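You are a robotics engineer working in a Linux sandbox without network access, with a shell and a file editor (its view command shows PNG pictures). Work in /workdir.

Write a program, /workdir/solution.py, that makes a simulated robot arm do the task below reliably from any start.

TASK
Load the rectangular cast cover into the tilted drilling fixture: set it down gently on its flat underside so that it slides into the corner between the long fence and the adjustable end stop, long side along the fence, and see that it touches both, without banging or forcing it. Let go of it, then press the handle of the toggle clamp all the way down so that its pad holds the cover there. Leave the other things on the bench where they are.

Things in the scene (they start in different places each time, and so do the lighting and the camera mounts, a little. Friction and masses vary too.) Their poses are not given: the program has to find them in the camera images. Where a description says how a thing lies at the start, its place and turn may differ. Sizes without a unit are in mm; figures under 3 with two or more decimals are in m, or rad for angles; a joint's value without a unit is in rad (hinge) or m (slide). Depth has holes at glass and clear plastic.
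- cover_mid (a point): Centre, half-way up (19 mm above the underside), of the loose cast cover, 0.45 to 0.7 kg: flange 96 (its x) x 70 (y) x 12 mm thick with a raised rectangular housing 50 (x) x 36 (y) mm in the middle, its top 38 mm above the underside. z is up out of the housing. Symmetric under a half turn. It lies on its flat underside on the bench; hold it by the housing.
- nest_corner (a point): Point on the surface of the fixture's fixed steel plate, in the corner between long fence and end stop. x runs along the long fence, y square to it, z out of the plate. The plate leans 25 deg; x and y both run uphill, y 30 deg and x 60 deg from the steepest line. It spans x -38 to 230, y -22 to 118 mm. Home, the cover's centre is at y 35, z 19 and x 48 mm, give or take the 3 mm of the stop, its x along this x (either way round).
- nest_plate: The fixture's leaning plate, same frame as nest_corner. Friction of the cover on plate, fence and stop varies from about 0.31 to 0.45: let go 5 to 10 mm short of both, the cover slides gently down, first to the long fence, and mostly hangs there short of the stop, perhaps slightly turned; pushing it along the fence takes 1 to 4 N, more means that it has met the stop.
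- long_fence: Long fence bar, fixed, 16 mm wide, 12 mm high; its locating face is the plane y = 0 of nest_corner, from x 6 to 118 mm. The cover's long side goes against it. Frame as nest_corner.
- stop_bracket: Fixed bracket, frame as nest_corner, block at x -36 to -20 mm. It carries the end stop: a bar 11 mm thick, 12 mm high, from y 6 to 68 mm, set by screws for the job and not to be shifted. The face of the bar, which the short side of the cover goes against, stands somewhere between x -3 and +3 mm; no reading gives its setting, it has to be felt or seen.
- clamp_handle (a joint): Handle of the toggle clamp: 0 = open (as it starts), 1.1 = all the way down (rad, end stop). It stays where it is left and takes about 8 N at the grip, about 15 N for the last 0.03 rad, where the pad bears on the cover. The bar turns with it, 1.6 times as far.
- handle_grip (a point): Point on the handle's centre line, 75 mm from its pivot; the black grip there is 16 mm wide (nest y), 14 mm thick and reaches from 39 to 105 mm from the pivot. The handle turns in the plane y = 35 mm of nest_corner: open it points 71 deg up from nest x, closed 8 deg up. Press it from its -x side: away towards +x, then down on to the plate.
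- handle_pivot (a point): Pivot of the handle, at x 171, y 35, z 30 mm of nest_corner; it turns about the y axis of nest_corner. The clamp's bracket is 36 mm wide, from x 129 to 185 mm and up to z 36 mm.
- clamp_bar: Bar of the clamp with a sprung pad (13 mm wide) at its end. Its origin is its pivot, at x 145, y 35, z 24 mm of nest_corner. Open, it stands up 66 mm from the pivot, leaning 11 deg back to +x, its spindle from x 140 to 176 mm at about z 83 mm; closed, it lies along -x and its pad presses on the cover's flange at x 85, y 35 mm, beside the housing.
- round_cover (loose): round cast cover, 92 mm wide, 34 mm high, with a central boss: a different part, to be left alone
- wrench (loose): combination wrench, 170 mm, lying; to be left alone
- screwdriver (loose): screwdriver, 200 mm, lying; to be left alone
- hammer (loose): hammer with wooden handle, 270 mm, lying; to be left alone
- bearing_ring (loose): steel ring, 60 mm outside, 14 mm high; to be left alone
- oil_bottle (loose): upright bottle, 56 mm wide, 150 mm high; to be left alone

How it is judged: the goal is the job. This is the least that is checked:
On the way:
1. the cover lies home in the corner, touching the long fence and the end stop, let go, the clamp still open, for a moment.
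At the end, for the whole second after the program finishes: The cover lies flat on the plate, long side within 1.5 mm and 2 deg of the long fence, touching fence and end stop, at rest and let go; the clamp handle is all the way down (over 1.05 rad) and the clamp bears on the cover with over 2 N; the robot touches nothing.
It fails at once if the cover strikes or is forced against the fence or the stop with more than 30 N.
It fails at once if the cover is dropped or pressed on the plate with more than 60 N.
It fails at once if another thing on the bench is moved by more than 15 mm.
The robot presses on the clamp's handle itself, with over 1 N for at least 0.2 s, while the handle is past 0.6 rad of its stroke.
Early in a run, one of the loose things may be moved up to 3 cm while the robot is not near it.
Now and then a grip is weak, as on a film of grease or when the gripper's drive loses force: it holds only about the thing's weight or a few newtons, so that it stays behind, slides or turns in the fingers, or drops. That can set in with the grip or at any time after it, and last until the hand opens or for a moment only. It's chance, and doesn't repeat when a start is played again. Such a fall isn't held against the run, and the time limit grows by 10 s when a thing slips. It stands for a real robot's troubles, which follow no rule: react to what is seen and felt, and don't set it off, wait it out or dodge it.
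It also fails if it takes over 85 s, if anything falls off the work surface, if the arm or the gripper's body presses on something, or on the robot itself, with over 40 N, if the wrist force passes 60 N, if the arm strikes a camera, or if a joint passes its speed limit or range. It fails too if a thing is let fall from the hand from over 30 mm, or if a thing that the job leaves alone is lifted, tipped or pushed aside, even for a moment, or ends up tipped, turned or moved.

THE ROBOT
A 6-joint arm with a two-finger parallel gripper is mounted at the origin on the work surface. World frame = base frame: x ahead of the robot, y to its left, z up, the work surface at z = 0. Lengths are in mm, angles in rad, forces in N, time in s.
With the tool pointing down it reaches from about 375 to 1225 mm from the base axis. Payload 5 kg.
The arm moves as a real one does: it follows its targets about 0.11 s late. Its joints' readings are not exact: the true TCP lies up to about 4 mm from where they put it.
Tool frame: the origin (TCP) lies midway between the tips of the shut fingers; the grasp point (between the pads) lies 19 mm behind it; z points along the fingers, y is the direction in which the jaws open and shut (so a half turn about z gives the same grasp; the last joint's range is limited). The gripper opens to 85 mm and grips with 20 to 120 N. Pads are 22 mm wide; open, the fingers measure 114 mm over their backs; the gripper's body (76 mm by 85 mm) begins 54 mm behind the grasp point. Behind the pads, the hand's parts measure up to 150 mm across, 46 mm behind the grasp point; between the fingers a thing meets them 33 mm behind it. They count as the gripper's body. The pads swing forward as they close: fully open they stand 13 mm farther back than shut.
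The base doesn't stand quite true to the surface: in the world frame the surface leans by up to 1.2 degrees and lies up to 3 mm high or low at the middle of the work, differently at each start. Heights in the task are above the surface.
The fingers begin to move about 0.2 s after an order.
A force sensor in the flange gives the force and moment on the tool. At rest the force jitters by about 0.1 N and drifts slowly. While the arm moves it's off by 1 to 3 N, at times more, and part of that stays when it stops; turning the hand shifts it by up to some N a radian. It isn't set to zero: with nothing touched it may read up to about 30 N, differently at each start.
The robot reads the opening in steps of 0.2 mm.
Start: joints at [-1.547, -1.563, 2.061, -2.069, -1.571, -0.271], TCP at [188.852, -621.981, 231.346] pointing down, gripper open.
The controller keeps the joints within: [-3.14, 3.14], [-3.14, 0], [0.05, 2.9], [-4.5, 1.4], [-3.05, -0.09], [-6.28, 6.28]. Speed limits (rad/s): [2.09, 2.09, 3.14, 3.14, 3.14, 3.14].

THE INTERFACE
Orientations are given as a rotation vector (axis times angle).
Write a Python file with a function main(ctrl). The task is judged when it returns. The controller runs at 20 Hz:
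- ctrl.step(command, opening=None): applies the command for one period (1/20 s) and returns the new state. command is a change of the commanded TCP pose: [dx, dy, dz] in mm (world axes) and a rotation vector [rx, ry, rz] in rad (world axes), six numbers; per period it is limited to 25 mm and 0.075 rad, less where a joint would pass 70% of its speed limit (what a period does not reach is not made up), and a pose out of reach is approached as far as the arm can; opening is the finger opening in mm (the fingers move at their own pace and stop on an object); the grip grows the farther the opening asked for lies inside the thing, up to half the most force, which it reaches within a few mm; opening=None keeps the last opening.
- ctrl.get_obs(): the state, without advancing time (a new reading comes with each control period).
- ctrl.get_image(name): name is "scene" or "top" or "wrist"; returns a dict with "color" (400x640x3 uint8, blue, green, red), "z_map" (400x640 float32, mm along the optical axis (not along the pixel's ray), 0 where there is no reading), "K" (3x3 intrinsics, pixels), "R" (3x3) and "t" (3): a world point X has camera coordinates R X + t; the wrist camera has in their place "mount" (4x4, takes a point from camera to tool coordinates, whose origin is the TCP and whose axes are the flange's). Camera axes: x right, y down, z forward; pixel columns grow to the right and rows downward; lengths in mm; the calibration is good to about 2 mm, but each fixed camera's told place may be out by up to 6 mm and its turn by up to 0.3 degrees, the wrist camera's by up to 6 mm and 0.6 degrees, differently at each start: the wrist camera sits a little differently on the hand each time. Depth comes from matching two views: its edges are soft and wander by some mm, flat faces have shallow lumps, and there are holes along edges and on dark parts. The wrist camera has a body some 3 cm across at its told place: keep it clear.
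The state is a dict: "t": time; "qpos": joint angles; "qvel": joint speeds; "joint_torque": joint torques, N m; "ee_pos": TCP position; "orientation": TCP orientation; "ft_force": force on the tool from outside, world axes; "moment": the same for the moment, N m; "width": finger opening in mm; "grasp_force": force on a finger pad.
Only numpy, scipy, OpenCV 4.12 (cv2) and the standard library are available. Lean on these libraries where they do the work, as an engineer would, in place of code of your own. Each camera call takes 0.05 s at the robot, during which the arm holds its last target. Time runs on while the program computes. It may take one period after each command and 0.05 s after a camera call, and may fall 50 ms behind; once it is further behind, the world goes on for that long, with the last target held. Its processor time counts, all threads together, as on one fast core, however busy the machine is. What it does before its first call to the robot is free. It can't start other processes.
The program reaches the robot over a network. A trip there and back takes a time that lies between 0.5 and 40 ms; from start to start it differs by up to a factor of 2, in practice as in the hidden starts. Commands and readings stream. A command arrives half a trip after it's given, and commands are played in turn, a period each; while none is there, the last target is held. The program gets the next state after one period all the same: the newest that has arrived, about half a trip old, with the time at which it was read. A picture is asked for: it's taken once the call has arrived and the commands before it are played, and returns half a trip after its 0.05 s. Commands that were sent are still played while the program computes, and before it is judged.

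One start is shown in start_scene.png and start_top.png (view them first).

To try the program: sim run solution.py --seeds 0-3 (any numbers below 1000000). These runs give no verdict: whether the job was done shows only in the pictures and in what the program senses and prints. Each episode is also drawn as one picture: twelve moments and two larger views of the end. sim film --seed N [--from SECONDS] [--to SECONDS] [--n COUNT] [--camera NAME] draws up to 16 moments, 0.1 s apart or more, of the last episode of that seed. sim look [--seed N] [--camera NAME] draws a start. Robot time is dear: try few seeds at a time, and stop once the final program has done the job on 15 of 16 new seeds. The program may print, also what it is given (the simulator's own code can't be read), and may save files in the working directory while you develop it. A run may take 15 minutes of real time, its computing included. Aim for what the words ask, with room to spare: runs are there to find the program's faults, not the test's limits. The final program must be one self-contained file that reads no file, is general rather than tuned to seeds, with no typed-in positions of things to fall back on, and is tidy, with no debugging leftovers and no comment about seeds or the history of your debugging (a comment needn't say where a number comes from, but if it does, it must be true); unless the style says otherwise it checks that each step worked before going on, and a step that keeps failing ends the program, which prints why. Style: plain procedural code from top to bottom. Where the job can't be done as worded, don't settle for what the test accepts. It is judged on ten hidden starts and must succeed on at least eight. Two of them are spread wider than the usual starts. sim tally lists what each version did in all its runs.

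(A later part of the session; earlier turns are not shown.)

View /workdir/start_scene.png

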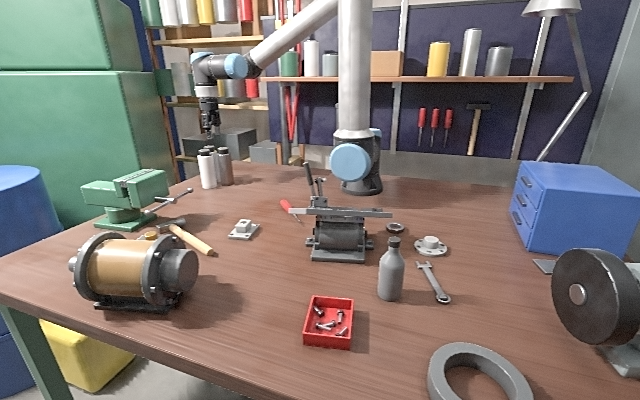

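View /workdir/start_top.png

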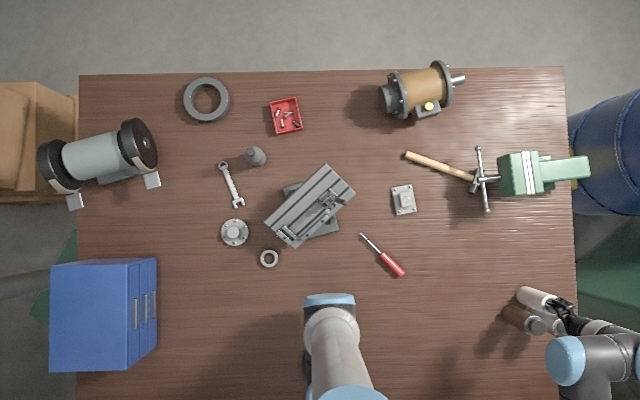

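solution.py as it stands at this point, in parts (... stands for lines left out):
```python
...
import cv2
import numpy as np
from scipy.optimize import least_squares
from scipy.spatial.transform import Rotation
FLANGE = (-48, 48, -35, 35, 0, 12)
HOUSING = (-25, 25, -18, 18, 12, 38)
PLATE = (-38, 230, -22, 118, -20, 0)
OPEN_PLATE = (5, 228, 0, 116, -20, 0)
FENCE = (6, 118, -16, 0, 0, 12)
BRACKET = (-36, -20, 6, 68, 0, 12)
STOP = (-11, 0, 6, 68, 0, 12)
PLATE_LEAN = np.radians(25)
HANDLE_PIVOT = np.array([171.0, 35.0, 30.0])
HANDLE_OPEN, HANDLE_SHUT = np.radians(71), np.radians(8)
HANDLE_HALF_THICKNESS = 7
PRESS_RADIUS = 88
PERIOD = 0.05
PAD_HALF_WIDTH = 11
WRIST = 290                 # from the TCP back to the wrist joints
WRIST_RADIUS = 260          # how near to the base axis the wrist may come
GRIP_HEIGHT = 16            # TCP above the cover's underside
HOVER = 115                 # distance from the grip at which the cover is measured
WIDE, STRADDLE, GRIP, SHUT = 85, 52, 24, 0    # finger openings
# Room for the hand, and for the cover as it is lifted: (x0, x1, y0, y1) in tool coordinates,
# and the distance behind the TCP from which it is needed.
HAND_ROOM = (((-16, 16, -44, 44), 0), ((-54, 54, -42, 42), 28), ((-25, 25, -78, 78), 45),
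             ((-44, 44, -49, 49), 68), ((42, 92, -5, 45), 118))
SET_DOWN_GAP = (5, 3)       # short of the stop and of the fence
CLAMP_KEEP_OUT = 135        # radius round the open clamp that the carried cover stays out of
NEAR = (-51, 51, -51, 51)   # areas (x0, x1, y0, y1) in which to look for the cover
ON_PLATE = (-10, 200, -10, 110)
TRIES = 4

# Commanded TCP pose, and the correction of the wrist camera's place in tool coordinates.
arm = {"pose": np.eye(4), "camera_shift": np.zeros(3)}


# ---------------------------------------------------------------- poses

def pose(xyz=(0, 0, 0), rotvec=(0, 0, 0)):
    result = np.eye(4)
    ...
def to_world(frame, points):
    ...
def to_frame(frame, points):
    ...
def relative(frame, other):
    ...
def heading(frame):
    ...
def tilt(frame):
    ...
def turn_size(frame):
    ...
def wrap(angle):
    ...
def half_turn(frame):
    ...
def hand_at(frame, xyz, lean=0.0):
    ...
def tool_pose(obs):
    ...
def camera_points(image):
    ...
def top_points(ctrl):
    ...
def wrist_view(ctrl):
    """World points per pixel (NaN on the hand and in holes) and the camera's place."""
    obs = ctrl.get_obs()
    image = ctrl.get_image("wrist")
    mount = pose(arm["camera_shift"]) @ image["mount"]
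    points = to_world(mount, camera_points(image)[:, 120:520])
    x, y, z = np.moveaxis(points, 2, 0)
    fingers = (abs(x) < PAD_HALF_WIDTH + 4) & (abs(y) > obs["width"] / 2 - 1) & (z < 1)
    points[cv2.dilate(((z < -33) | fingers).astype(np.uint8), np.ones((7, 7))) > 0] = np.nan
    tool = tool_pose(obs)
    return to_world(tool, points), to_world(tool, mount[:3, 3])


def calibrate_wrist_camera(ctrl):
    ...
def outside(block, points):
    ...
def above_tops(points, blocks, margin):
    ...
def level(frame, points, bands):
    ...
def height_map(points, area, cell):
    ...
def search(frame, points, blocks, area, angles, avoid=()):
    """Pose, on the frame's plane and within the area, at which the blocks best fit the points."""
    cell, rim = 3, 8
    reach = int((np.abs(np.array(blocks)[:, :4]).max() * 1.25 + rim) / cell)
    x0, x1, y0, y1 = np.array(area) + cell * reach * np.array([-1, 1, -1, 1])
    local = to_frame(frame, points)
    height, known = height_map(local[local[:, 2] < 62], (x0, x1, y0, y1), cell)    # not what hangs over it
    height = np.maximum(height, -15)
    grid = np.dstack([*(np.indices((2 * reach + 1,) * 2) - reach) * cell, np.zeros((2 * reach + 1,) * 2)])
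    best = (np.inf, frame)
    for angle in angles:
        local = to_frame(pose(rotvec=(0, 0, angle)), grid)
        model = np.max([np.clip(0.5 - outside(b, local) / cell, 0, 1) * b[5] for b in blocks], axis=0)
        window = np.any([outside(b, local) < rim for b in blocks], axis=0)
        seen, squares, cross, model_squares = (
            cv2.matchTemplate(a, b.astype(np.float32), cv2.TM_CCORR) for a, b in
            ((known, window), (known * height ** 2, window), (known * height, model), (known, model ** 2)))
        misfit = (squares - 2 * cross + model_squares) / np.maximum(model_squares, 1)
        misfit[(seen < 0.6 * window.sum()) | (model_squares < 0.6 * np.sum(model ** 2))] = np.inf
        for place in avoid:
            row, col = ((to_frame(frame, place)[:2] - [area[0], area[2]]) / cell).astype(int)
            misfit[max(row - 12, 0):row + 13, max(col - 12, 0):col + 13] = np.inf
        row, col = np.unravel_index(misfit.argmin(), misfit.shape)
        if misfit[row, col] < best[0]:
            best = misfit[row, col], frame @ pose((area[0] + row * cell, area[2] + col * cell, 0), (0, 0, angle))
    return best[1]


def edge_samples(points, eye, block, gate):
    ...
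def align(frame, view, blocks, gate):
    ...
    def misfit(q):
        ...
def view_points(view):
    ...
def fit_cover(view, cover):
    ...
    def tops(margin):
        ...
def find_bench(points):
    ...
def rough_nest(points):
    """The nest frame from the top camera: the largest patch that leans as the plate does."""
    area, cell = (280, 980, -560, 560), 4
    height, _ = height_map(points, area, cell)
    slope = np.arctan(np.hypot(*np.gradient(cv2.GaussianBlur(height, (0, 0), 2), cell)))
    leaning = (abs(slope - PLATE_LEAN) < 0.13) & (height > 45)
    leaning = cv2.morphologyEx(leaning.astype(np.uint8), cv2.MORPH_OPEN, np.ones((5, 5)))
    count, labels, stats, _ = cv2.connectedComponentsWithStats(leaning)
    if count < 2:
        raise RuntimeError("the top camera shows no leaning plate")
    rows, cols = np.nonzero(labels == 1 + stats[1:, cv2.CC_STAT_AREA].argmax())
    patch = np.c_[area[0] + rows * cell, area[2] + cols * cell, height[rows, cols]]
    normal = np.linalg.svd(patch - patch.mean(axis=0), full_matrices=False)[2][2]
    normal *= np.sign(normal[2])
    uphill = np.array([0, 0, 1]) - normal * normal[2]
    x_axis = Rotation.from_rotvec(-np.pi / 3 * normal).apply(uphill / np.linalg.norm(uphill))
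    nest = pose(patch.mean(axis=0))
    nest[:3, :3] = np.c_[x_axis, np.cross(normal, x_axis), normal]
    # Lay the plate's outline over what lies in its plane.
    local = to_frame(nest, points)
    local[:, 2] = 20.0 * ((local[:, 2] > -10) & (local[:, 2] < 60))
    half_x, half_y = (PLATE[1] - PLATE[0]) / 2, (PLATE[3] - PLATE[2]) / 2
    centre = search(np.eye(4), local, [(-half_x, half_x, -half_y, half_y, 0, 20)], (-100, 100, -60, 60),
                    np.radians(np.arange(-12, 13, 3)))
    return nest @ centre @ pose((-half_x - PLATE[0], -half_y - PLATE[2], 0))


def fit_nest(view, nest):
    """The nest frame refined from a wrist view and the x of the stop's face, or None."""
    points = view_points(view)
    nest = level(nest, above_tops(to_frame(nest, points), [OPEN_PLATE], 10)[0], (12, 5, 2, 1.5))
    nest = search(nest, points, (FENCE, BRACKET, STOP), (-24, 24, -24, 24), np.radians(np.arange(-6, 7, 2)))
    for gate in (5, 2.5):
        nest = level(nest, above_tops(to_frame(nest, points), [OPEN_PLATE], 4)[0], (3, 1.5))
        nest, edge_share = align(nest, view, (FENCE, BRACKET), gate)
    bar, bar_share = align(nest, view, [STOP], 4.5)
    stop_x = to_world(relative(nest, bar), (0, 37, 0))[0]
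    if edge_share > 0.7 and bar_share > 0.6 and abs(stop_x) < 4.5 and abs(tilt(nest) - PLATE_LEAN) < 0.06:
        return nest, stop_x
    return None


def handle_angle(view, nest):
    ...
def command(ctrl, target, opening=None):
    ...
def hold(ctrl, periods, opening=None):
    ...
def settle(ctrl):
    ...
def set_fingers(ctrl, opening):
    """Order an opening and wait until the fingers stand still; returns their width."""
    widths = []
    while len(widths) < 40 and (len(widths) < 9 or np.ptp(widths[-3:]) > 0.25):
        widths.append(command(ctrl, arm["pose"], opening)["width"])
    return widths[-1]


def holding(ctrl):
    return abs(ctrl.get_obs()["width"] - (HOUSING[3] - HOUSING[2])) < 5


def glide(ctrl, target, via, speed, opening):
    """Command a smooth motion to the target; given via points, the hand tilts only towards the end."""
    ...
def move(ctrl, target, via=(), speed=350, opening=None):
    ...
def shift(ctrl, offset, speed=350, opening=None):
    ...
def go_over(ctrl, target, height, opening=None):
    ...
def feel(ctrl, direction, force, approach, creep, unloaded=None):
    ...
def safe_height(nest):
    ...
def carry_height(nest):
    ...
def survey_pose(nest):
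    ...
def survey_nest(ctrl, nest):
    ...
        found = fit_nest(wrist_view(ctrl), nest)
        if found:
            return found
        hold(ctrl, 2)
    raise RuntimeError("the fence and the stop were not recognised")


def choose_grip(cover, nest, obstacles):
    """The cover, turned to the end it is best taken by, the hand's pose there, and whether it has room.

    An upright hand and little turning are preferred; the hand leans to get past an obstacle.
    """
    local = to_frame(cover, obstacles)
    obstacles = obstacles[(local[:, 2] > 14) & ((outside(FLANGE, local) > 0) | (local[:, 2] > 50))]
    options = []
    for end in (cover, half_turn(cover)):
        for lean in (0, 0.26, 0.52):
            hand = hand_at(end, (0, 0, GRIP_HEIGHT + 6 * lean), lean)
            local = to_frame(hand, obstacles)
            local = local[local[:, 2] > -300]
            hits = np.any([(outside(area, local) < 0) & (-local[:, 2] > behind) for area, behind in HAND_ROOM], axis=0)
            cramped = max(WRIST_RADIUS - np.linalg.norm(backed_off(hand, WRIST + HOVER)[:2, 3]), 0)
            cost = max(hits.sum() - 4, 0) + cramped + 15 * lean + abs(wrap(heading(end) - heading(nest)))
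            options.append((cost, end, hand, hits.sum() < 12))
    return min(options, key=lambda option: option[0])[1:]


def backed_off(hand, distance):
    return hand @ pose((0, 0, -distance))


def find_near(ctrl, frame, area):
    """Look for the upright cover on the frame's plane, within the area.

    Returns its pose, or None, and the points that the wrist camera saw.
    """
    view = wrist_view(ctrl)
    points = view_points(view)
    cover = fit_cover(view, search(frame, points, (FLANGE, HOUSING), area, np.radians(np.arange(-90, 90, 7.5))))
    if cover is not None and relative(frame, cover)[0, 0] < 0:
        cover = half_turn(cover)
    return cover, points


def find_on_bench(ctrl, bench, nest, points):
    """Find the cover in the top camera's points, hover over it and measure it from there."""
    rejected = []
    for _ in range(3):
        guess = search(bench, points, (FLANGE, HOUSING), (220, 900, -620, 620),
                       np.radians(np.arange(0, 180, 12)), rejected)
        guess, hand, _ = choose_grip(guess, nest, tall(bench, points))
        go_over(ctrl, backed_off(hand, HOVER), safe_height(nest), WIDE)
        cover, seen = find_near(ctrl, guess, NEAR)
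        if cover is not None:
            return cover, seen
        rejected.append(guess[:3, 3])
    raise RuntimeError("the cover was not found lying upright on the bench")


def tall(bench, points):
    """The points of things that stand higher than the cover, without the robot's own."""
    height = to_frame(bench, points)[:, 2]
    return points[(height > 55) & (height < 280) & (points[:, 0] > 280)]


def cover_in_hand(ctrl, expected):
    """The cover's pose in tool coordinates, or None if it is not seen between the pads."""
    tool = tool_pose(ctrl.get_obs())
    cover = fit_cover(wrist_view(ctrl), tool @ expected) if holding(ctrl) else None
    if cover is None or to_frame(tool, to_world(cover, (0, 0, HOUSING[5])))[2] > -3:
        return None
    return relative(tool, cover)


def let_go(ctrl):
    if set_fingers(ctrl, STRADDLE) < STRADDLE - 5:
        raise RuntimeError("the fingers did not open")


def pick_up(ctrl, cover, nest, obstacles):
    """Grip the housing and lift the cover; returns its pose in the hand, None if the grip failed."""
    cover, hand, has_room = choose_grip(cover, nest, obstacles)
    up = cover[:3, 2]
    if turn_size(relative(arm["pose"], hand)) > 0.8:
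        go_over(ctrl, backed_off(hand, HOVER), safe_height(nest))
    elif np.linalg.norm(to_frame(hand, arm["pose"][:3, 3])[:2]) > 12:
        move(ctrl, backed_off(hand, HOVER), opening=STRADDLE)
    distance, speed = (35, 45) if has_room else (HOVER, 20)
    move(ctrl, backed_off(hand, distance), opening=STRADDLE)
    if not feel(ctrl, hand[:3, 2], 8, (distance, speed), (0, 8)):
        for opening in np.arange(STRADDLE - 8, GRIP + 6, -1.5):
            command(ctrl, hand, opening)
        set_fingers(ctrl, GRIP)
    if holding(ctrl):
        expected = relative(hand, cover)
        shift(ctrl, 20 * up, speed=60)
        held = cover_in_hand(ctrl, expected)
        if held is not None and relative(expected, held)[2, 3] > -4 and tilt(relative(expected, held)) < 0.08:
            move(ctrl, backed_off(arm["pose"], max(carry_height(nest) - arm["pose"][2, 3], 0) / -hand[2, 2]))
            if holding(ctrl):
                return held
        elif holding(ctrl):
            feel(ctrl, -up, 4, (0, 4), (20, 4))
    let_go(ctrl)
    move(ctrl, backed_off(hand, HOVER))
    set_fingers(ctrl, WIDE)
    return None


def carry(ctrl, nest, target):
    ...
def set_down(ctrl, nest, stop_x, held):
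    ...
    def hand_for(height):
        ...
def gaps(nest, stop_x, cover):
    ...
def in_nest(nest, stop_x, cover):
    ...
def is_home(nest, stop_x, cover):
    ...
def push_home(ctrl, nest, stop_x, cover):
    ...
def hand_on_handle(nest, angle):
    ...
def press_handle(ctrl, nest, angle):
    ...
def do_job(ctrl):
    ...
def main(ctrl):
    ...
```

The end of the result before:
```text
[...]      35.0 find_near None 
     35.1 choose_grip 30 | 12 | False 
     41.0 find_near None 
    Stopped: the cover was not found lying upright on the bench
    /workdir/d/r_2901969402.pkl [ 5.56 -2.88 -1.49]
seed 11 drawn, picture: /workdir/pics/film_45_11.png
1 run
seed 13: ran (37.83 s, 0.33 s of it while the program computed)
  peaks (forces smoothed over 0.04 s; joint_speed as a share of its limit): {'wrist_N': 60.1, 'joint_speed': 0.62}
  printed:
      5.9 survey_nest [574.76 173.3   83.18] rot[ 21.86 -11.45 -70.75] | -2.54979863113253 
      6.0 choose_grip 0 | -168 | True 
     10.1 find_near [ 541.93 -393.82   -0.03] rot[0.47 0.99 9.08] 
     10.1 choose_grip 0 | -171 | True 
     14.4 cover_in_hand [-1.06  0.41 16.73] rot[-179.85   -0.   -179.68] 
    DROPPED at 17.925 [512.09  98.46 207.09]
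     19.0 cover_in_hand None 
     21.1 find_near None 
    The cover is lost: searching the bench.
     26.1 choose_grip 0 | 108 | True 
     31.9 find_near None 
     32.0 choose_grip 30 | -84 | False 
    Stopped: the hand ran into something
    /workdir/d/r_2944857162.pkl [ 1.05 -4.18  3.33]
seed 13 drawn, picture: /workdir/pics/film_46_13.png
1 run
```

```bash
cd /workdir; python3 - <<'E'
import pickle,cv2,numpy as np
from solution import *
np.set_printoptions(precision=2,suppress=True,linewidth=170)
rows=[]
for f in ('d/r_2863078628.pkl','d/r_2901969402.pkl','d/r_2944857162.pkl'):
    G=pickle.load(open(f,'rb'));V=G['views']
    i=[k for k,v in enumerate(V) if v[0]=='top'][1]
    rows.append(np.hstack([V[i-1][1]['color'],cv2.resize(V[i][1]['color'][110:335,140:500],(640,400))]))
    print(G['log'][-1][1]['ee_pos'],G['log'][-1][1]['qpos'],G['nest'][0][:3,3])
cv2.imwrite('m.png',np.vstack(rows))
E
```

View /workdir/m.png

```text
[446.86 -97.22 245.9 ] [-0.88 -1.86  2.27 -1.6  -1.19 -5.57] [452.54  60.64  82.87]
[ 722.29 -466.18  116.51] [-0.65 -0.98  1.5  -1.73 -1.96 -0.79] [614.7   19.07  79.37]
[590.51   8.39 209.2 ] [-0.51 -1.58  2.13 -1.8  -1.15 -5.39] [574.76 173.3   83.18]
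```

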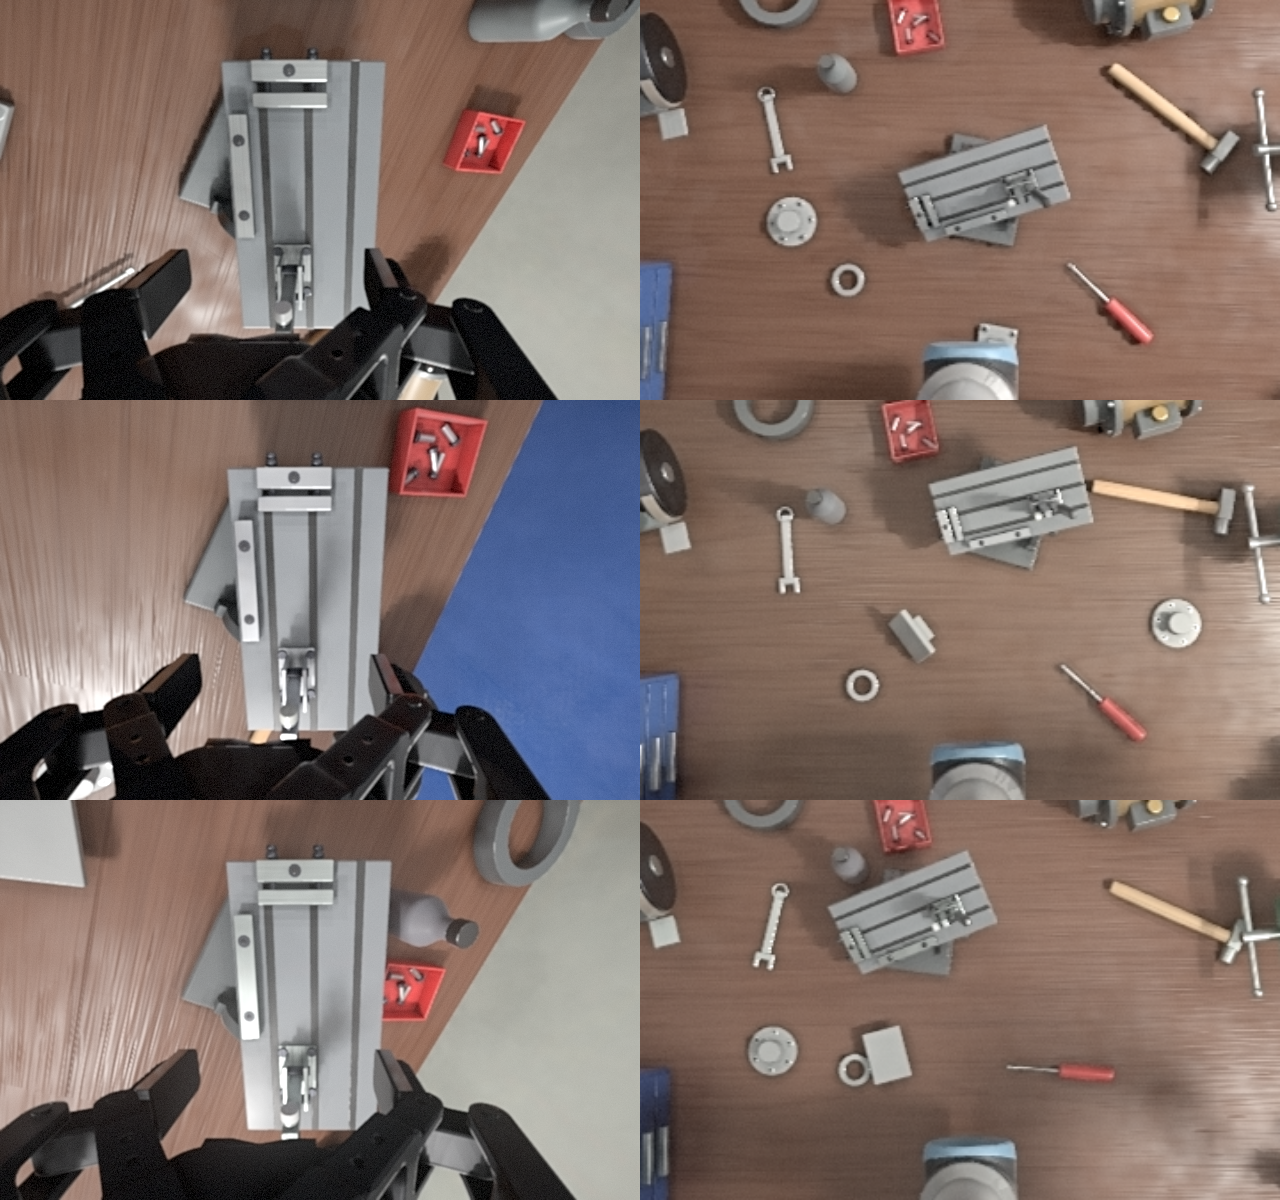

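```bash
cd /workdir; python3 - <<'E'
s=open('solution.py').read()
s=s.replace("    return best[1]\n","    print('%.3f'%best[0],best[1][:2,3].round(),end=' | ')\n    return best[1]\n")
exec(s)
import pickle,glob
np.set_printoptions(precision=1,suppress=True,linewidth=170)
class C:
    def __init__(s,im,o=None): s.im,s.o=im,o
    def get_image(s,n): return s.im
    def get_obs(s): return s.o
tops=[pickle.load(open(f,'rb'))['top'] for f in sorted(glob.glob('d/s_*'))]
for f in ('d/r_2863078628.pkl','d/r_2901969402.pkl','d/r_2944857162.pkl','d/r_2369499134.pkl','d/r_2341718966.pkl'):
    tops.append([v[1] for v in pickle.load(open(f,'rb'))['views'] if v[0]=='top'][1])
for t in tops:
    P=top_points(C(t));b=find_bench(P);rej=[]
    for i in range(3): rej.append(search(b,P,(FLANGE,HOUSING),(220,900,-620,620),np.radians(np.arange(0,180,12)),rej)[:3,3])
    print()
G=pickle.load(open('d/r_2266563144.pkl','rb'));arm['camera_shift']=G['shift']
cov=[e for e in G['ev'] if e[0]=='find_near'][0][4];P=top_points(C(G['views'][1][1]));b=find_bench(P)
seen=view_points(wrist_view(C(*G['views'][3][1:])))
end,hand,_=choose_grip(cov,G['nest'][0],np.vstack([tall(b,P),seen]))
for obstacles in (tall(b,P),seen):
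    local = to_frame(cov, obstacles);obstacles = obstacles[(local[:, 2] > 14) & ((outside(FLANGE, local) > 0) | (local[:, 2] > 50))]
    local=to_frame(hand,obstacles);local=local[local[:,2]>-300]
    for area,behind in HAND_ROOM:
        h=local[(outside(area, local) < 0) & (-local[:, 2] > behind)];print(area,len(h),h[::max(len(h)//6,1)].tolist() and h[::max(len(h)//6,1)].round().tolist())
E
```

```text
0.064 [ 466. -230.] | 0.144 [520. 397.] | 0.326 [ 580. -479.] | 
0.055 [ 427. -344.] | 0.125 [502. 370.] | 0.333 [ 637. -476.] | 
0.067 [ 433. -338.] | 0.124 [397. 367.] | 0.297 [ 607. -446.] | 
0.081 [ 451. -494.] | 0.137 [421. 340.] | 0.384 [625. -92.] | 
0.064 [ 589. -362.] | 0.114 [457. 322.] | 0.319 [550. -98.] | 
0.066 [499. 307.] | 0.153 [ 400. -302.] | 0.334 [ 619. -491.] | 
0.073 [ 454. -485.] | 0.164 [448. 355.] | 0.346 [ 616. -455.] | 
0.067 [442. 460.] | 0.119 [ 457. -398.] | 0.270 [ 622. -443.] | 
0.063 [478. 379.] | 0.128 [ 427. -362.] | 0.372 [661. 178.] | 
0.068 [379. 307.] | 0.167 [ 439. -341.] | 0.292 [592.  -8.] | 
0.066 [ 367. -383.] | 0.153 [490. 355.] | 0.345 [ 655. -488.] | 
0.077 [337. 436.] | 0.136 [ 451. -380.] | 0.324 [604. -95.] | 
0.065 [ 553. -446.] | 0.141 [448. 343.] | 0.256 [ 700. -515.] | 
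0.068 [ 553. -365.] | 0.128 [406. 385.] | 0.336 [583.  70.] | 
0.060 [433. 430.] | 0.137 [ 469. -371.] | 0.258 [ 676. -458.] | 
0.072 [406. 262.] | 0.136 [ 454. -281.] | 0.321 [505.   4.] | 
0.056 [ 532. -257.] | 0.114 [445. 292.] | 0.370 [ 688. -524.] | 
0.067 [376. 391.] | 0.139 [ 502. -407.] | 0.350 [ 577. -524.] | 
0.057 [529. 454.] | 0.156 [ 448. -404.] | 0.311 [ 664. -455.] | 
0.053 [490. 373.] | 0.120 [ 421. -302.] | 0.288 [ 610. -476.] | 
0.152 [448. 355.] | 0.312 [ 616. -455.] | 0.338 [454. -38.] | 
0.127 [ 451. -380.] | 0.322 [604. -95.] | 0.342 [ 667. -479.] | 
0.137 [406. 385.] | 0.319 [580.  67.] | 0.364 [ 619. -515.] | 
0.060 [439. 253.] | 0.139 [ 403. -299.] | 0.379 [490. -47.] | 
0.072 [ 457. -230.] | 0.126 [502. 370.] | 0.336 [ 634. -482.] | 
(-16, 16, -44, 44) 0 []
(-54, 54, -42, 42) 4 [[-52.0, -29.0, -40.0], [-50.0, -27.0, -44.0], [-52.0, -2.0, -42.0], [-50.0, -8.0, -57.0]]
(-25, 25, -78, 78) 0 []
(-44, 44, -49, 49) 0 []
(42, 92, -5, 45) 0 []
(-16, 16, -44, 44) 0 []
(-54, 54, -42, 42) 70 [[-52.0, -19.0, -56.0], [-49.0, -14.0, -66.0], [-50.0, -12.0, -68.0], [-50.0, -13.0, -69.0], [-51.0, -14.0, -71.0], [-52.0, -15.0, -72.0], [-53.0, -15.0, -73.0]]
(-25, 25, -78, 78) 0 []
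(-44, 44, -49, 49) 0 []
(42, 92, -5, 45) 0 []
```

```bash
cd /workdir; python3 - <<'E'
s=open('solution.py').read()
def rep(a,b):
    global s
    assert s.count(a)==1,a
    s=s.replace(a,b)
def between(a,b,new):
    global s
    i=s.index(a);j=s.index(b,i);s=s[:i]+new+s[j:]
between("# Room for the hand","SET_DOWN_GAP =",'''# Room for fingers, knuckles, body and camera: (x0, x1, y0, y1) in tool coordinates, and the
# distance behind the TCP from which it is needed.
HAND_ROOM = (((-16, 16, -44, 44), 0), ((-25, 25, -78, 78), 45), ((-44, 44, -49, 49), 68), ((42, 92, -5, 45), 118))
STRAY_POINTS = 12           # so many depth points in that room may be noise
''')
rep("    return best[1]\n","    return best\n")
rep('''"""Pose, on the frame's plane and within the area, at which the blocks best fit the points."""''','''"""Relative misfit and pose where the blocks best fit the points, on the frame's plane and in the area."""''')
rep("    centre = search(","    _, centre = search(")
rep("                    np.radians(np.arange(-12, 13, 3)))","                       np.radians(np.arange(-12, 13, 3)))")
rep("    nest = search(nest","    _, nest = search(nest")
between("def choose_grip(","def holding(" if s.index("def holding(")>s.index("def choose_grip(") else "def cover_in_hand(",'''def backed_off(hand, distance):
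    return hand @ pose((0, 0, -distance))


def tall(bench, points):
    """The points of things that stand higher than the cover, without the robot's own."""
    height = to_frame(bench, points)[:, 2]
    return points[(height > 55) & (height < 280) & (points[:, 0] > 280)]


def in_the_way(hand, obstacles, room=HAND_ROOM):
    """Number of obstacle points that the hand meets as it comes along its axis to this pose."""
    local = to_frame(hand, obstacles)
    local = local[local[:, 2] > -WRIST]
    return np.any([(outside(area, local) < 0) & (-local[:, 2] > behind) for area, behind in room], axis=0).sum()


def choose_grip(cover, nest, obstacles):
    """The cover, turned to the end it is best taken by, and the hand's pose there.

    An upright hand and little turning are preferred; the hand leans to get past an obstacle.
    """
    options = []
    for end in (cover, half_turn(cover)):
        for lean in (0, 0.26, 0.52):
            hand = hand_at(end, (0, 0, GRIP_HEIGHT + 6 * lean), lean)
            middle, half = 13 * np.sin(lean), FLANGE[1] * np.cos(lean) + 5
            lifted_cover = ((middle - half, middle + half, -42, 42), 28)
            blocked = max(in_the_way(hand, obstacles, (*HAND_ROOM, lifted_cover)) - 4, 0)
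            cramped = max(WRIST_RADIUS - np.linalg.norm(backed_off(hand, WRIST + HOVER)[:2, 3]), 0)
            turning = abs(wrap(heading(end) - heading(nest)))
            options.append((blocked + cramped + 15 * lean + turning, end, hand))
    return min(options, key=lambda option: option[0])[1:]


def find_near(ctrl, frame, area):
    """Look for the upright cover on the frame's plane, within the area.

    Returns its pose, or None, and the points that the wrist camera saw.
    """
    view = wrist_view(ctrl)
    points = view_points(view)
    _, guess = search(frame, points, (FLANGE, HOUSING), area, np.radians(np.arange(-90, 90, 7.5)))
    cover = fit_cover(view, guess)
    if cover is not None and relative(frame, cover)[0, 0] < 0:
        cover = half_turn(cover)
    return cover, points


def find_on_bench(ctrl, bench, nest, points):
    """Find the cover in the top camera's points, hover over it and measure it from there."""
    obstacles = tall(bench, points)
    rejected = []
    for _ in range(TRIES):
        misfit, guess = search(bench, points, (FLANGE, HOUSING), ON_BENCH, np.radians(np.arange(0, 180, 12)), rejected)
        if misfit > 0.2:
            break
        rejected.append(guess[:3, 3])
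        guess, hand = choose_grip(guess, nest, obstacles)
        hover = backed_off(hand, HOVER)
        if in_the_way(hover, obstacles) > 3 * STRAY_POINTS or np.linalg.norm(backed_off(hover, WRIST)[:2, 3]) < WRIST_RADIUS:
            continue
        go_over(ctrl, hover, safe_height(nest), WIDE)
        cover, seen = find_near(ctrl, guess, NEAR)
        if cover is not None:
            return cover, seen
    raise RuntimeError("the cover was not found upright and within reach on the bench")


''')
rep("ON_PLATE = (","ON_BENCH = (220, 900, -620, 620)\nON_PLATE = (")
rep("""    cover, hand, has_room = choose_grip(cover, nest, obstacles)
""","""    local = to_frame(cover, obstacles)
    obstacles = obstacles[(local[:, 2] > 14) & ((outside(FLANGE, local) > 0) | (local[:, 2] > 50))]
    cover, hand = choose_grip(cover, nest, obstacles)
""")
rep("""    distance, speed = (35, 45) if has_room else (HOVER, 20)
    move(ctrl, backed_off(hand, distance), opening=STRADDLE)
    if not feel(ctrl, hand[:3, 2], 8, (distance, speed), (0, 8)):""","""    # Where the room is in doubt the hand creeps.
    tight = next((d for d in range(0, HOVER, 10) if in_the_way(backed_off(hand, d), obstacles) < STRAY_POINTS), HOVER)
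    distance = max(tight, 35)
    move(ctrl, backed_off(hand, distance), opening=STRADDLE)
    if not feel(ctrl, hand[:3, 2], 8, (distance - tight, 45), (tight, 6)):""")
open('solution.py','w').write(s)
s=open('dbg_tail.py').read()
rep(",r[2])",")");open('dbg_tail.py','w').write(s)
E
awk 'length>120{print FILENAME": "FNR}' solution.py; sed -n '1,50p;290,700p' solution.py
```

```text
solution.py: 533
"""Load the cast cover into the tilted drilling fixture and close the toggle clamp.

Lengths are in mm. A pose is a 4x4 matrix. The nest frame is nest_corner; the cover's frame has
its origin in the middle of its underside. A block is (x0, x1, y0, y1, z_bottom, z_top).
"""
import cv2
import numpy as np
from scipy.optimize import least_squares
from scipy.spatial.transform import Rotation

FLANGE = (-48, 48, -35, 35, 0, 12)
HOUSING = (-25, 25, -18, 18, 12, 38)
PLATE = (-38, 230, -22, 118, -20, 0)
OPEN_PLATE = (5, 228, 0, 116, -20, 0)
FENCE = (6, 118, -16, 0, 0, 12)
BRACKET = (-36, -20, 6, 68, 0, 12)
STOP = (-11, 0, 6, 68, 0, 12)
PLATE_LEAN = np.radians(25)
HANDLE_PIVOT = np.array([171.0, 35.0, 30.0])
HANDLE_OPEN, HANDLE_SHUT = np.radians(71), np.radians(8)
HANDLE_HALF_THICKNESS = 7
PRESS_RADIUS = 88

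PERIOD = 0.05
PAD_HALF_WIDTH = 11
WRIST = 290                 # from the TCP back to the wrist joints
WRIST_RADIUS = 260          # how near to the base axis the wrist may come
GRIP_HEIGHT = 16            # TCP above the cover's underside
HOVER = 115                 # distance from the grip at which the cover is measured
WIDE, STRADDLE, GRIP, SHUT = 85, 52, 24, 0    # finger openings
# Room for fingers, knuckles, body and camera: (x0, x1, y0, y1) in tool coordinates, and the
# distance behind the TCP from which it is needed.
HAND_ROOM = (((-16, 16, -44, 44), 0), ((-25, 25, -78, 78), 45), ((-44, 44, -49, 49), 68), ((42, 92, -5, 45), 118))
STRAY_POINTS = 12           # so many depth points in that room may be noise
SET_DOWN_GAP = (5, 3)       # short of the stop and of the fence
CLAMP_KEEP_OUT = 135        # radius round the open clamp that the carried cover stays out of
NEAR = (-51, 51, -51, 51)   # areas (x0, x1, y0, y1) in which to look for the cover
ON_BENCH = (220, 900, -620, 620)
ON_PLATE = (-10, 200, -10, 110)
TRIES = 4

# Commanded TCP pose, and the correction of the wrist camera's place in tool coordinates.
arm = {"pose": np.eye(4), "camera_shift": np.zeros(3)}


# ---------------------------------------------------------------- poses

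def pose(xyz=(0, 0, 0), rotvec=(0, 0, 0)):
    result = np.eye(4)
    result[:3, :3] = Rotation.from_rotvec(rotvec).as_matrix()
    rows, cols = np.nonzero(labels == 1 + stats[1:, cv2.CC_STAT_AREA].argmax())
    patch = np.c_[area[0] + rows * cell, area[2] + cols * cell, height[rows, cols]]
    normal = np.linalg.svd(patch - patch.mean(axis=0), full_matrices=False)[2][2]
    normal *= np.sign(normal[2])
    uphill = np.array([0, 0, 1]) - normal * normal[2]
    x_axis = Rotation.from_rotvec(-np.pi / 3 * normal).apply(uphill / np.linalg.norm(uphill))
    nest = pose(patch.mean(axis=0))
    nest[:3, :3] = np.c_[x_axis, np.cross(normal, x_axis), normal]
    # Lay the plate's outline over what lies in its plane.
    local = to_frame(nest, points)
    local[:, 2] = 20.0 * ((local[:, 2] > -10) & (local[:, 2] < 60))
    half_x, half_y = (PLATE[1] - PLATE[0]) / 2, (PLATE[3] - PLATE[2]) / 2
    _, centre = search(np.eye(4), local, [(-half_x, half_x, -half_y, half_y, 0, 20)], (-100, 100, -60, 60),
                       np.radians(np.arange(-12, 13, 3)))
    return nest @ centre @ pose((-half_x - PLATE[0], -half_y - PLATE[2], 0))


def fit_nest(view, nest):
    """The nest frame refined from a wrist view and the x of the stop's face, or None."""
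    points = view_points(view)
    nest = level(nest, above_tops(to_frame(nest, points), [OPEN_PLATE], 10)[0], (12, 5, 2, 1.5))
    _, nest = search(nest, points, (FENCE, BRACKET, STOP), (-24, 24, -24, 24), np.radians(np.arange(-6, 7, 2)))
    for gate in (5, 2.5):
        nest = level(nest, above_tops(to_frame(nest, points), [OPEN_PLATE], 4)[0], (3, 1.5))
        nest, edge_share = align(nest, view, (FENCE, BRACKET), gate)
    bar, bar_share = align(nest, view, [STOP], 4.5)
    stop_x = to_world(relative(nest, bar), (0, 37, 0))[0]
    if edge_share > 0.7 and bar_share > 0.6 and abs(stop_x) < 4.5 and abs(tilt(nest) - PLATE_LEAN) < 0.06:
        return nest, stop_x
    return None


def handle_angle(view, nest):
    """Angle of the handle's grip above the nest's x, or None if it is not seen."""
    offset = to_frame(nest, view_points(view)) - HANDLE_PIVOT
    radius = np.hypot(offset[:, 0], offset[:, 2])
    grip = (abs(offset[:, 1]) < 5) & (radius > 68) & (radius < 100) & (offset[:, 0] > 10) & (offset[:, 2] > 0)
    if grip.sum() < 8:
        return None
    return np.median(np.arctan2(offset[grip, 2], offset[grip, 0]) - HANDLE_HALF_THICKNESS / radius[grip])


# ---------------------------------------------------------------- moving

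def command(ctrl, target, opening=None):
    turn = Rotation.from_matrix(target[:3, :3] @ arm["pose"][:3, :3].T).as_rotvec()
    shift = target[:3, 3] - arm["pose"][:3, 3]
    arm["pose"] = target
    return ctrl.step(np.r_[shift, turn], opening)


def hold(ctrl, periods, opening=None):
    """Stand still; returns the mean force over the last periods."""
    forces = [command(ctrl, arm["pose"], opening)["ft_force"] for _ in range(periods)]
    return np.mean(forces[-2:], axis=0)


def settle(ctrl):
    """Wait until the arm stands still; returns its pose."""
    places = []
    while len(places) < 14 and (len(places) < 3 or np.linalg.norm(places[-1] - places[-2]) > 0.12):
        obs = command(ctrl, arm["pose"])
        places.append(obs["ee_pos"])
    return tool_pose(obs)


def set_fingers(ctrl, opening):
    """Order an opening and wait until the fingers stand still; returns their width."""
    widths = []
    while len(widths) < 40 and (len(widths) < 9 or np.ptp(widths[-3:]) > 0.25):
        widths.append(command(ctrl, arm["pose"], opening)["width"])
    return widths[-1]


def holding(ctrl):
    return abs(ctrl.get_obs()["width"] - (HOUSING[3] - HOUSING[2])) < 5


def glide(ctrl, target, via, speed, opening):
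    """Command a smooth motion to the target; given via points, the hand tilts only towards the end."""
    start = arm["pose"]
    path = np.array([start[:3, 3], *via, target[:3, 3]])
    along = np.r_[0, np.cumsum(np.linalg.norm(np.diff(path, axis=0), axis=1))]
    # Turn the short way round, unless that would wind the last joint up.
    spin = wrap(heading(target) - heading(start))
    swing = wrap(np.arctan2(path[-1, 1], path[-1, 0]) - np.arctan2(path[0, 1], path[0, 0]))
    last_joint = ctrl.get_obs()["qpos"][5] + swing - spin
    if abs(spin) > 0.8 and not -5.7 < last_joint < 1.0:
        spin += 2 * np.pi * np.sign(last_joint)
    lean = Rotation.from_matrix((pose(rotvec=(0, 0, -spin)) @ target)[:3, :3] @ start[:3, :3].T).as_rotvec()
    duration = max(np.pi / 2 * along[-1] / speed, np.pi / 2 * np.hypot(spin, 1.5 * np.linalg.norm(lean)) / 1.3,
                   np.sqrt(along[-1] / 300), 0.2)
    forces = [ctrl.get_obs()["ft_force"]]
    for s in (1 - np.cos(np.linspace(0, np.pi, int(duration / PERIOD) + 2)[1:])) / 2:
        step = pose(rotvec=(0, 0, s * spin)) @ pose(rotvec=(s ** 3 if len(via) else s) * lean) @ start
        step[:3, 3] = [np.interp(s * along[-1], along, path[:, i]) for i in range(3)]
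        obs = command(ctrl, step, opening)
        forces = forces[-6:] + [obs["ft_force"]]
        if np.linalg.norm(forces[-1] - forces[0]) > 25:
            command(ctrl, tool_pose(obs))
            raise RuntimeError("the hand ran into something")


def move(ctrl, target, via=(), speed=350, opening=None):
    """Move through free space and come to rest, making up for what the joints' speed limits cut off."""
    for _ in range(TRIES):
        glide(ctrl, target, via, speed, opening)
        reached = settle(ctrl)
        miss = relative(target, reached)
        sag = 1.2 if holding(ctrl) else 0
        if np.linalg.norm(miss[:3, 3]) < 0.6 + sag and turn_size(miss) < 0.004:
            return
        arm["pose"], via, speed = reached, (), min(speed, 100)
    raise RuntimeError("the arm does not reach its target")


def shift(ctrl, offset, speed=350, opening=None):
    move(ctrl, pose(offset) @ arm["pose"], speed=speed, opening=opening)


def go_over(ctrl, target, height, opening=None):
    """Move to the target by way of an arc round the base at a safe height, turning the hand up there."""
    if arm["pose"][2, 3] < height - 5:
        shift(ctrl, (0, 0, height - arm["pose"][2, 3]), opening=opening)
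    above = pose((0, 0, max(height - target[2, 3], 0))) @ target
    ends = [(np.hypot(x, y), np.arctan2(y, x), z) for x, y, z in (arm["pose"][:3, 3], above[:3, 3])]
    radius, bearing, z = np.linspace(*ends, 16)[1:-1].T
    move(ctrl, above, np.c_[radius * np.cos(bearing), radius * np.sin(bearing), z], 430, opening)
    if target[2, 3] < height:
        move(ctrl, target)


def feel(ctrl, direction, force, approach, creep, unloaded=None):
    """Advance until the force resists; returns whether it did.

    `approach` and `creep` are (distance, speed): the stretch that should be free, and the
    slow one after it in which the contact is expected.
    """
    direction = direction / np.linalg.norm(direction)
    if unloaded is None:
        unloaded = hold(ctrl, 2)
    start = arm["pose"]
    free, travelled = approach[0], 0.0
    while travelled < approach[0] + creep[0]:
        travelled += PERIOD * np.clip(5 * (free - travelled), creep[1], approach[1])
        obs = command(ctrl, pose(travelled * direction) @ start)
        if (unloaded - obs["ft_force"]) @ direction > force:
            early = travelled < free
            # Take back the travel that the arm has not yet made.
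            travelled = min(travelled, (obs["ee_pos"] - start[:3, 3]) @ direction)
            command(ctrl, pose(travelled * direction) @ start)
            hold(ctrl, 3)
            if not early:
                return True
            free = -np.inf
    return False


# ---------------------------------------------------------------- the steps of the job

def safe_height(nest):
    """TCP height that clears the open clamp and the things on the bench."""
    return to_world(nest, HANDLE_PIVOT + (35, 0, 105))[2] + 45


def carry_height(nest):
    """TCP height at which the held cover clears everything but the open clamp."""
    return to_world(nest, (PLATE[1], PLATE[3], 0))[2] + GRIP_HEIGHT + 20


def survey_pose(nest):
    return hand_at(nest, (80, 40, 125))


def survey_nest(ctrl, nest):
    for _ in range(TRIES):
        found = fit_nest(wrist_view(ctrl), nest)
        if found:
            return found
        hold(ctrl, 2)
    raise RuntimeError("the fence and the stop were not recognised")


def backed_off(hand, distance):
    return hand @ pose((0, 0, -distance))


def tall(bench, points):
    """The points of things that stand higher than the cover, without the robot's own."""
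    height = to_frame(bench, points)[:, 2]
    return points[(height > 55) & (height < 280) & (points[:, 0] > 280)]


def in_the_way(hand, obstacles, room=HAND_ROOM):
    """Number of obstacle points that the hand meets as it comes along its axis to this pose."""
    local = to_frame(hand, obstacles)
    local = local[local[:, 2] > -WRIST]
    return np.any([(outside(area, local) < 0) & (-local[:, 2] > behind) for area, behind in room], axis=0).sum()


def choose_grip(cover, nest, obstacles):
    """The cover, turned to the end it is best taken by, and the hand's pose there.

    An upright hand and little turning are preferred; the hand leans to get past an obstacle.
    """
    options = []
    for end in (cover, half_turn(cover)):
        for lean in (0, 0.26, 0.52):
            hand = hand_at(end, (0, 0, GRIP_HEIGHT + 6 * lean), lean)
            middle, half = 13 * np.sin(lean), FLANGE[1] * np.cos(lean) + 5
            lifted_cover = ((middle - half, middle + half, -42, 42), 28)
            blocked = max(in_the_way(hand, obstacles, (*HAND_ROOM, lifted_cover)) - 4, 0)
            cramped = max(WRIST_RADIUS - np.linalg.norm(backed_off(hand, WRIST + HOVER)[:2, 3]), 0)
            turning = abs(wrap(heading(end) - heading(nest)))
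            options.append((blocked + cramped + 15 * lean + turning, end, hand))
    return min(options, key=lambda option: option[0])[1:]


def find_near(ctrl, frame, area):
    """Look for the upright cover on the frame's plane, within the area.

    Returns its pose, or None, and the points that the wrist camera saw.
    """
    view = wrist_view(ctrl)
    points = view_points(view)
    _, guess = search(frame, points, (FLANGE, HOUSING), area, np.radians(np.arange(-90, 90, 7.5)))
    cover = fit_cover(view, guess)
    if cover is not None and relative(frame, cover)[0, 0] < 0:
        cover = half_turn(cover)
    return cover, points


def find_on_bench(ctrl, bench, nest, points):
    """Find the cover in the top camera's points, hover over it and measure it from there."""
    obstacles = tall(bench, points)
    rejected = []
    for _ in range(TRIES):
        misfit, guess = search(bench, points, (FLANGE, HOUSING), ON_BENCH, np.radians(np.arange(0, 180, 12)), rejected)
        if misfit > 0.2:
            break
        rejected.append(guess[:3, 3])
        guess, hand = choose_grip(guess, nest, obstacles)
        hover = backed_off(hand, HOVER)
        if in_the_way(hover, obstacles) > 3 * STRAY_POINTS or np.linalg.norm(backed_off(hover, WRIST)[:2, 3]) < WRIST_RADIUS:
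            continue
        go_over(ctrl, hover, safe_height(nest), WIDE)
        cover, seen = find_near(ctrl, guess, NEAR)
        if cover is not None:
            return cover, seen
    raise RuntimeError("the cover was not found upright and within reach on the bench")


def cover_in_hand(ctrl, expected):
    """The cover's pose in tool coordinates, or None if it is not seen between the pads."""
    tool = tool_pose(ctrl.get_obs())
    cover = fit_cover(wrist_view(ctrl), tool @ expected) if holding(ctrl) else None
    if cover is None or to_frame(tool, to_world(cover, (0, 0, HOUSING[5])))[2] > -3:
        return None
    return relative(tool, cover)


def let_go(ctrl):
    if set_fingers(ctrl, STRADDLE) < STRADDLE - 5:
        raise RuntimeError("the fingers did not open")


def pick_up(ctrl, cover, nest, obstacles):
    """Grip the housing and lift the cover; returns its pose in the hand, None if the grip failed."""
    local = to_frame(cover, obstacles)
    obstacles = obstacles[(local[:, 2] > 14) & ((outside(FLANGE, local) > 0) | (local[:, 2] > 50))]
    cover, hand = choose_grip(cover, nest, obstacles)
    up = cover[:3, 2]
    if turn_size(relative(arm["pose"], hand)) > 0.8:
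        go_over(ctrl, backed_off(hand, HOVER), safe_height(nest))
    elif np.linalg.norm(to_frame(hand, arm["pose"][:3, 3])[:2]) > 12:
        move(ctrl, backed_off(hand, HOVER), opening=STRADDLE)
    # Where the room is in doubt the hand creeps.
    tight = next((d for d in range(0, HOVER, 10) if in_the_way(backed_off(hand, d), obstacles) < STRAY_POINTS), HOVER)
    distance = max(tight, 35)
    move(ctrl, backed_off(hand, distance), opening=STRADDLE)
    if not feel(ctrl, hand[:3, 2], 8, (distance - tight, 45), (tight, 6)):
        for opening in np.arange(STRADDLE - 8, GRIP + 6, -1.5):
            command(ctrl, hand, opening)
        set_fingers(ctrl, GRIP)
    if holding(ctrl):
        expected = relative(hand, cover)
        shift(ctrl, 20 * up, speed=60)
        held = cover_in_hand(ctrl, expected)
        if held is not None and relative(expected, held)[2, 3] > -4 and tilt(relative(expected, held)) < 0.08:
            move(ctrl, backed_off(arm["pose"], max(carry_height(nest) - arm["pose"][2, 3], 0) / -hand[2, 2]))
            if holding(ctrl):
                return held
        elif holding(ctrl):
            feel(ctrl, -up, 4, (0, 4), (20, 4))
    let_go(ctrl)
    move(ctrl, backed_off(hand, HOVER))
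    set_fingers(ctrl, WIDE)
    return None


def carry(ctrl, nest, target):
    """Carry the cover round the robot's side of the clamp and down to the target over the nest."""
    start = arm["pose"]
    around = pose((*to_world(nest, (180, 35, 95))[:2], start[2, 3]), (0, 0, heading(nest)))
    first, last = to_frame(around, [start[:3, 3], target[:3, 3]])[:, :2]
    corners = [first, (0, -CLAMP_KEEP_OUT), last] if first[0] > 0 else [first, last]
    route = np.vstack([np.linspace(a, b, 12, endpoint=False) for a, b in zip(corners, corners[1:])])
    route = cv2.blur(route, (1, 7), borderType=cv2.BORDER_REPLICATE)[3:-2]
    route *= np.maximum(CLAMP_KEEP_OUT / np.linalg.norm(route, axis=1, keepdims=True), 1)
    heights = np.minimum(start[2, 3], target[2, 3] + 0.6 * np.linalg.norm(route - last, axis=1))
    route = to_world(around, np.c_[route, heights - start[2, 3]])
    if np.linalg.norm(route[:, :2], axis=1).min() - WRIST * np.sin(tilt(start)) > WRIST_RADIUS + 50:
        move(ctrl, target, route, 300)
    else:    # no room between fixture and robot: over the clamp instead
        go_over(ctrl, target, safe_height(nest) + 20)


def set_down(ctrl, nest, stop_x, held):
    """Bring the held cover to the plate, a little short of fence and stop, and let it slide."""
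    def hand_for(height):
        place = (stop_x + FLANGE[1] + SET_DOWN_GAP[0], FLANGE[3] + SET_DOWN_GAP[1], height)
        return nest @ pose(place) @ np.linalg.inv(held)

    carry(ctrl, nest, hand_for(36))
    for height in (18, 14):
        seen = cover_in_hand(ctrl, held)
        if seen is None:
            break
        held = seen
        move(ctrl, hand_for(height), speed=80)
    if holding(ctrl):
        height = relative(nest, arm["pose"] @ held)[2, 3]
        if not feel(ctrl, -nest[:3, 2], 4, (height - 2, 4), (10, 1.2)) and holding(ctrl):
            raise RuntimeError("the plate was not felt under the cover")
    let_go(ctrl)
    hold(ctrl, 4)
    shift(ctrl, 45 * nest[:3, 2])
    move(ctrl, survey_pose(nest), opening=WIDE)


def gaps(nest, stop_x, cover):
    """Distances of the cover's middle from home along x, y and z, and its turn from the fence."""
    local = relative(nest, cover)
    return local[:3, 3] - (stop_x + FLANGE[1], FLANGE[3], 0), heading(local)


def in_nest(nest, stop_x, cover):
    """Whether the cover lies flat between fence, stop and clamp, where pushing takes it home."""
    (x, y, z), turn = gaps(nest, stop_x, cover)
    return -3 < x < 18 and -3 < y < 15 and abs(z) < 2.5 and abs(turn) < 0.2 and tilt(relative(nest, cover)) < 0.05


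def is_home(nest, stop_x, cover):
    (x, y, _), turn = gaps(nest, stop_x, cover)
    return in_nest(nest, stop_x, cover) and x < 1 and y < 1 and abs(turn) < 0.025


def push_home(ctrl, nest, stop_x, cover):
    """Push the cover to the fence with one pad, then along it with the shut fingers.

    Returns whether both the fence and the stop were felt.
    """
    (gap_x, gap_y, _), _ = gaps(nest, stop_x, cover)
    x, y, _ = relative(nest, cover)[:3, 3]
    along, across, up = nest[:3, :3].T
    move(ctrl, hand_at(nest, (x, y, 55)), opening=STRADDLE)
    move(ctrl, hand_at(nest, (x, y, GRIP_HEIGHT)), speed=80)
    play = STRADDLE / 2 - HOUSING[3]
    at_fence = feel(ctrl, -across, 5, (play + gap_y - 2.5, 15), (7, 3))
    move(ctrl, hand_at(nest, (x, FLANGE[3], GRIP_HEIGHT)), speed=80)
    shift(ctrl, 40 * up)

    # The hand leans away from the open clamp and meets the housing's upper edge.
    lean, tip_height, clearance = np.radians(10), 24, 6
    x += HOUSING[1] + PAD_HALF_WIDTH / np.cos(lean) + (HOUSING[5] - tip_height) * np.tan(lean) + clearance
    move(ctrl, hand_at(nest, (x - 6, FLANGE[3] + 1, 56), lean), opening=SHUT)
    set_fingers(ctrl, SHUT)
    move(ctrl, hand_at(nest, (x, FLANGE[3] + 1, tip_height), lean), speed=80)
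    at_stop = feel(ctrl, -along - 0.1 * across, 7, (clearance + gap_x - 2.5, 8), (8, 3))
    shift(ctrl, 3 * along)
    shift(ctrl, -50 * arm["pose"][:3, 2])
    move(ctrl, survey_pose(nest), opening=WIDE)
    return at_fence and at_stop


def hand_on_handle(nest, angle):
    """Tool pose with the edge of the fingertips on the grip of a handle standing at the angle."""
    edge = to_world(pose(HANDLE_PIVOT, (0, -angle, 0)), (PRESS_RADIUS, 0, HANDLE_HALF_THICKNESS))
    return hand_at(nest, edge - (PAD_HALF_WIDTH, 0, 0))


def press_handle(ctrl, nest, angle):
    """Swing the handle down from the angle; returns whether it was felt to reach its end stop."""
    angle += 0.1
    up = nest[:3, 2]
    move(ctrl, hand_at(nest, (to_frame(nest, hand_on_handle(nest, angle)[:3, 3])[0], 35, 150)), opening=SHUT)
    set_fingers(ctrl, SHUT)
    move(ctrl, hand_on_handle(nest, angle), speed=100)
    unloaded = hold(ctrl, 2)
    while angle > HANDLE_SHUT + 0.1:
        angle -= 0.3 * PERIOD
        obs = command(ctrl, hand_on_handle(nest, angle))
        if np.linalg.norm(obs["ft_force"] - unloaded) > 30:
            move(ctrl, hand_on_handle(nest, angle + 0.15))
            raise RuntimeError("the clamp's handle jams before the end of its stroke")
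    at_end = feel(ctrl, -up, 24, (7, 12), (9, 2.5), unloaded)
    shift(ctrl, 40 * up)
    move(ctrl, hand_at(nest, (200, 35, 150)), opening=WIDE)
    return at_end
```

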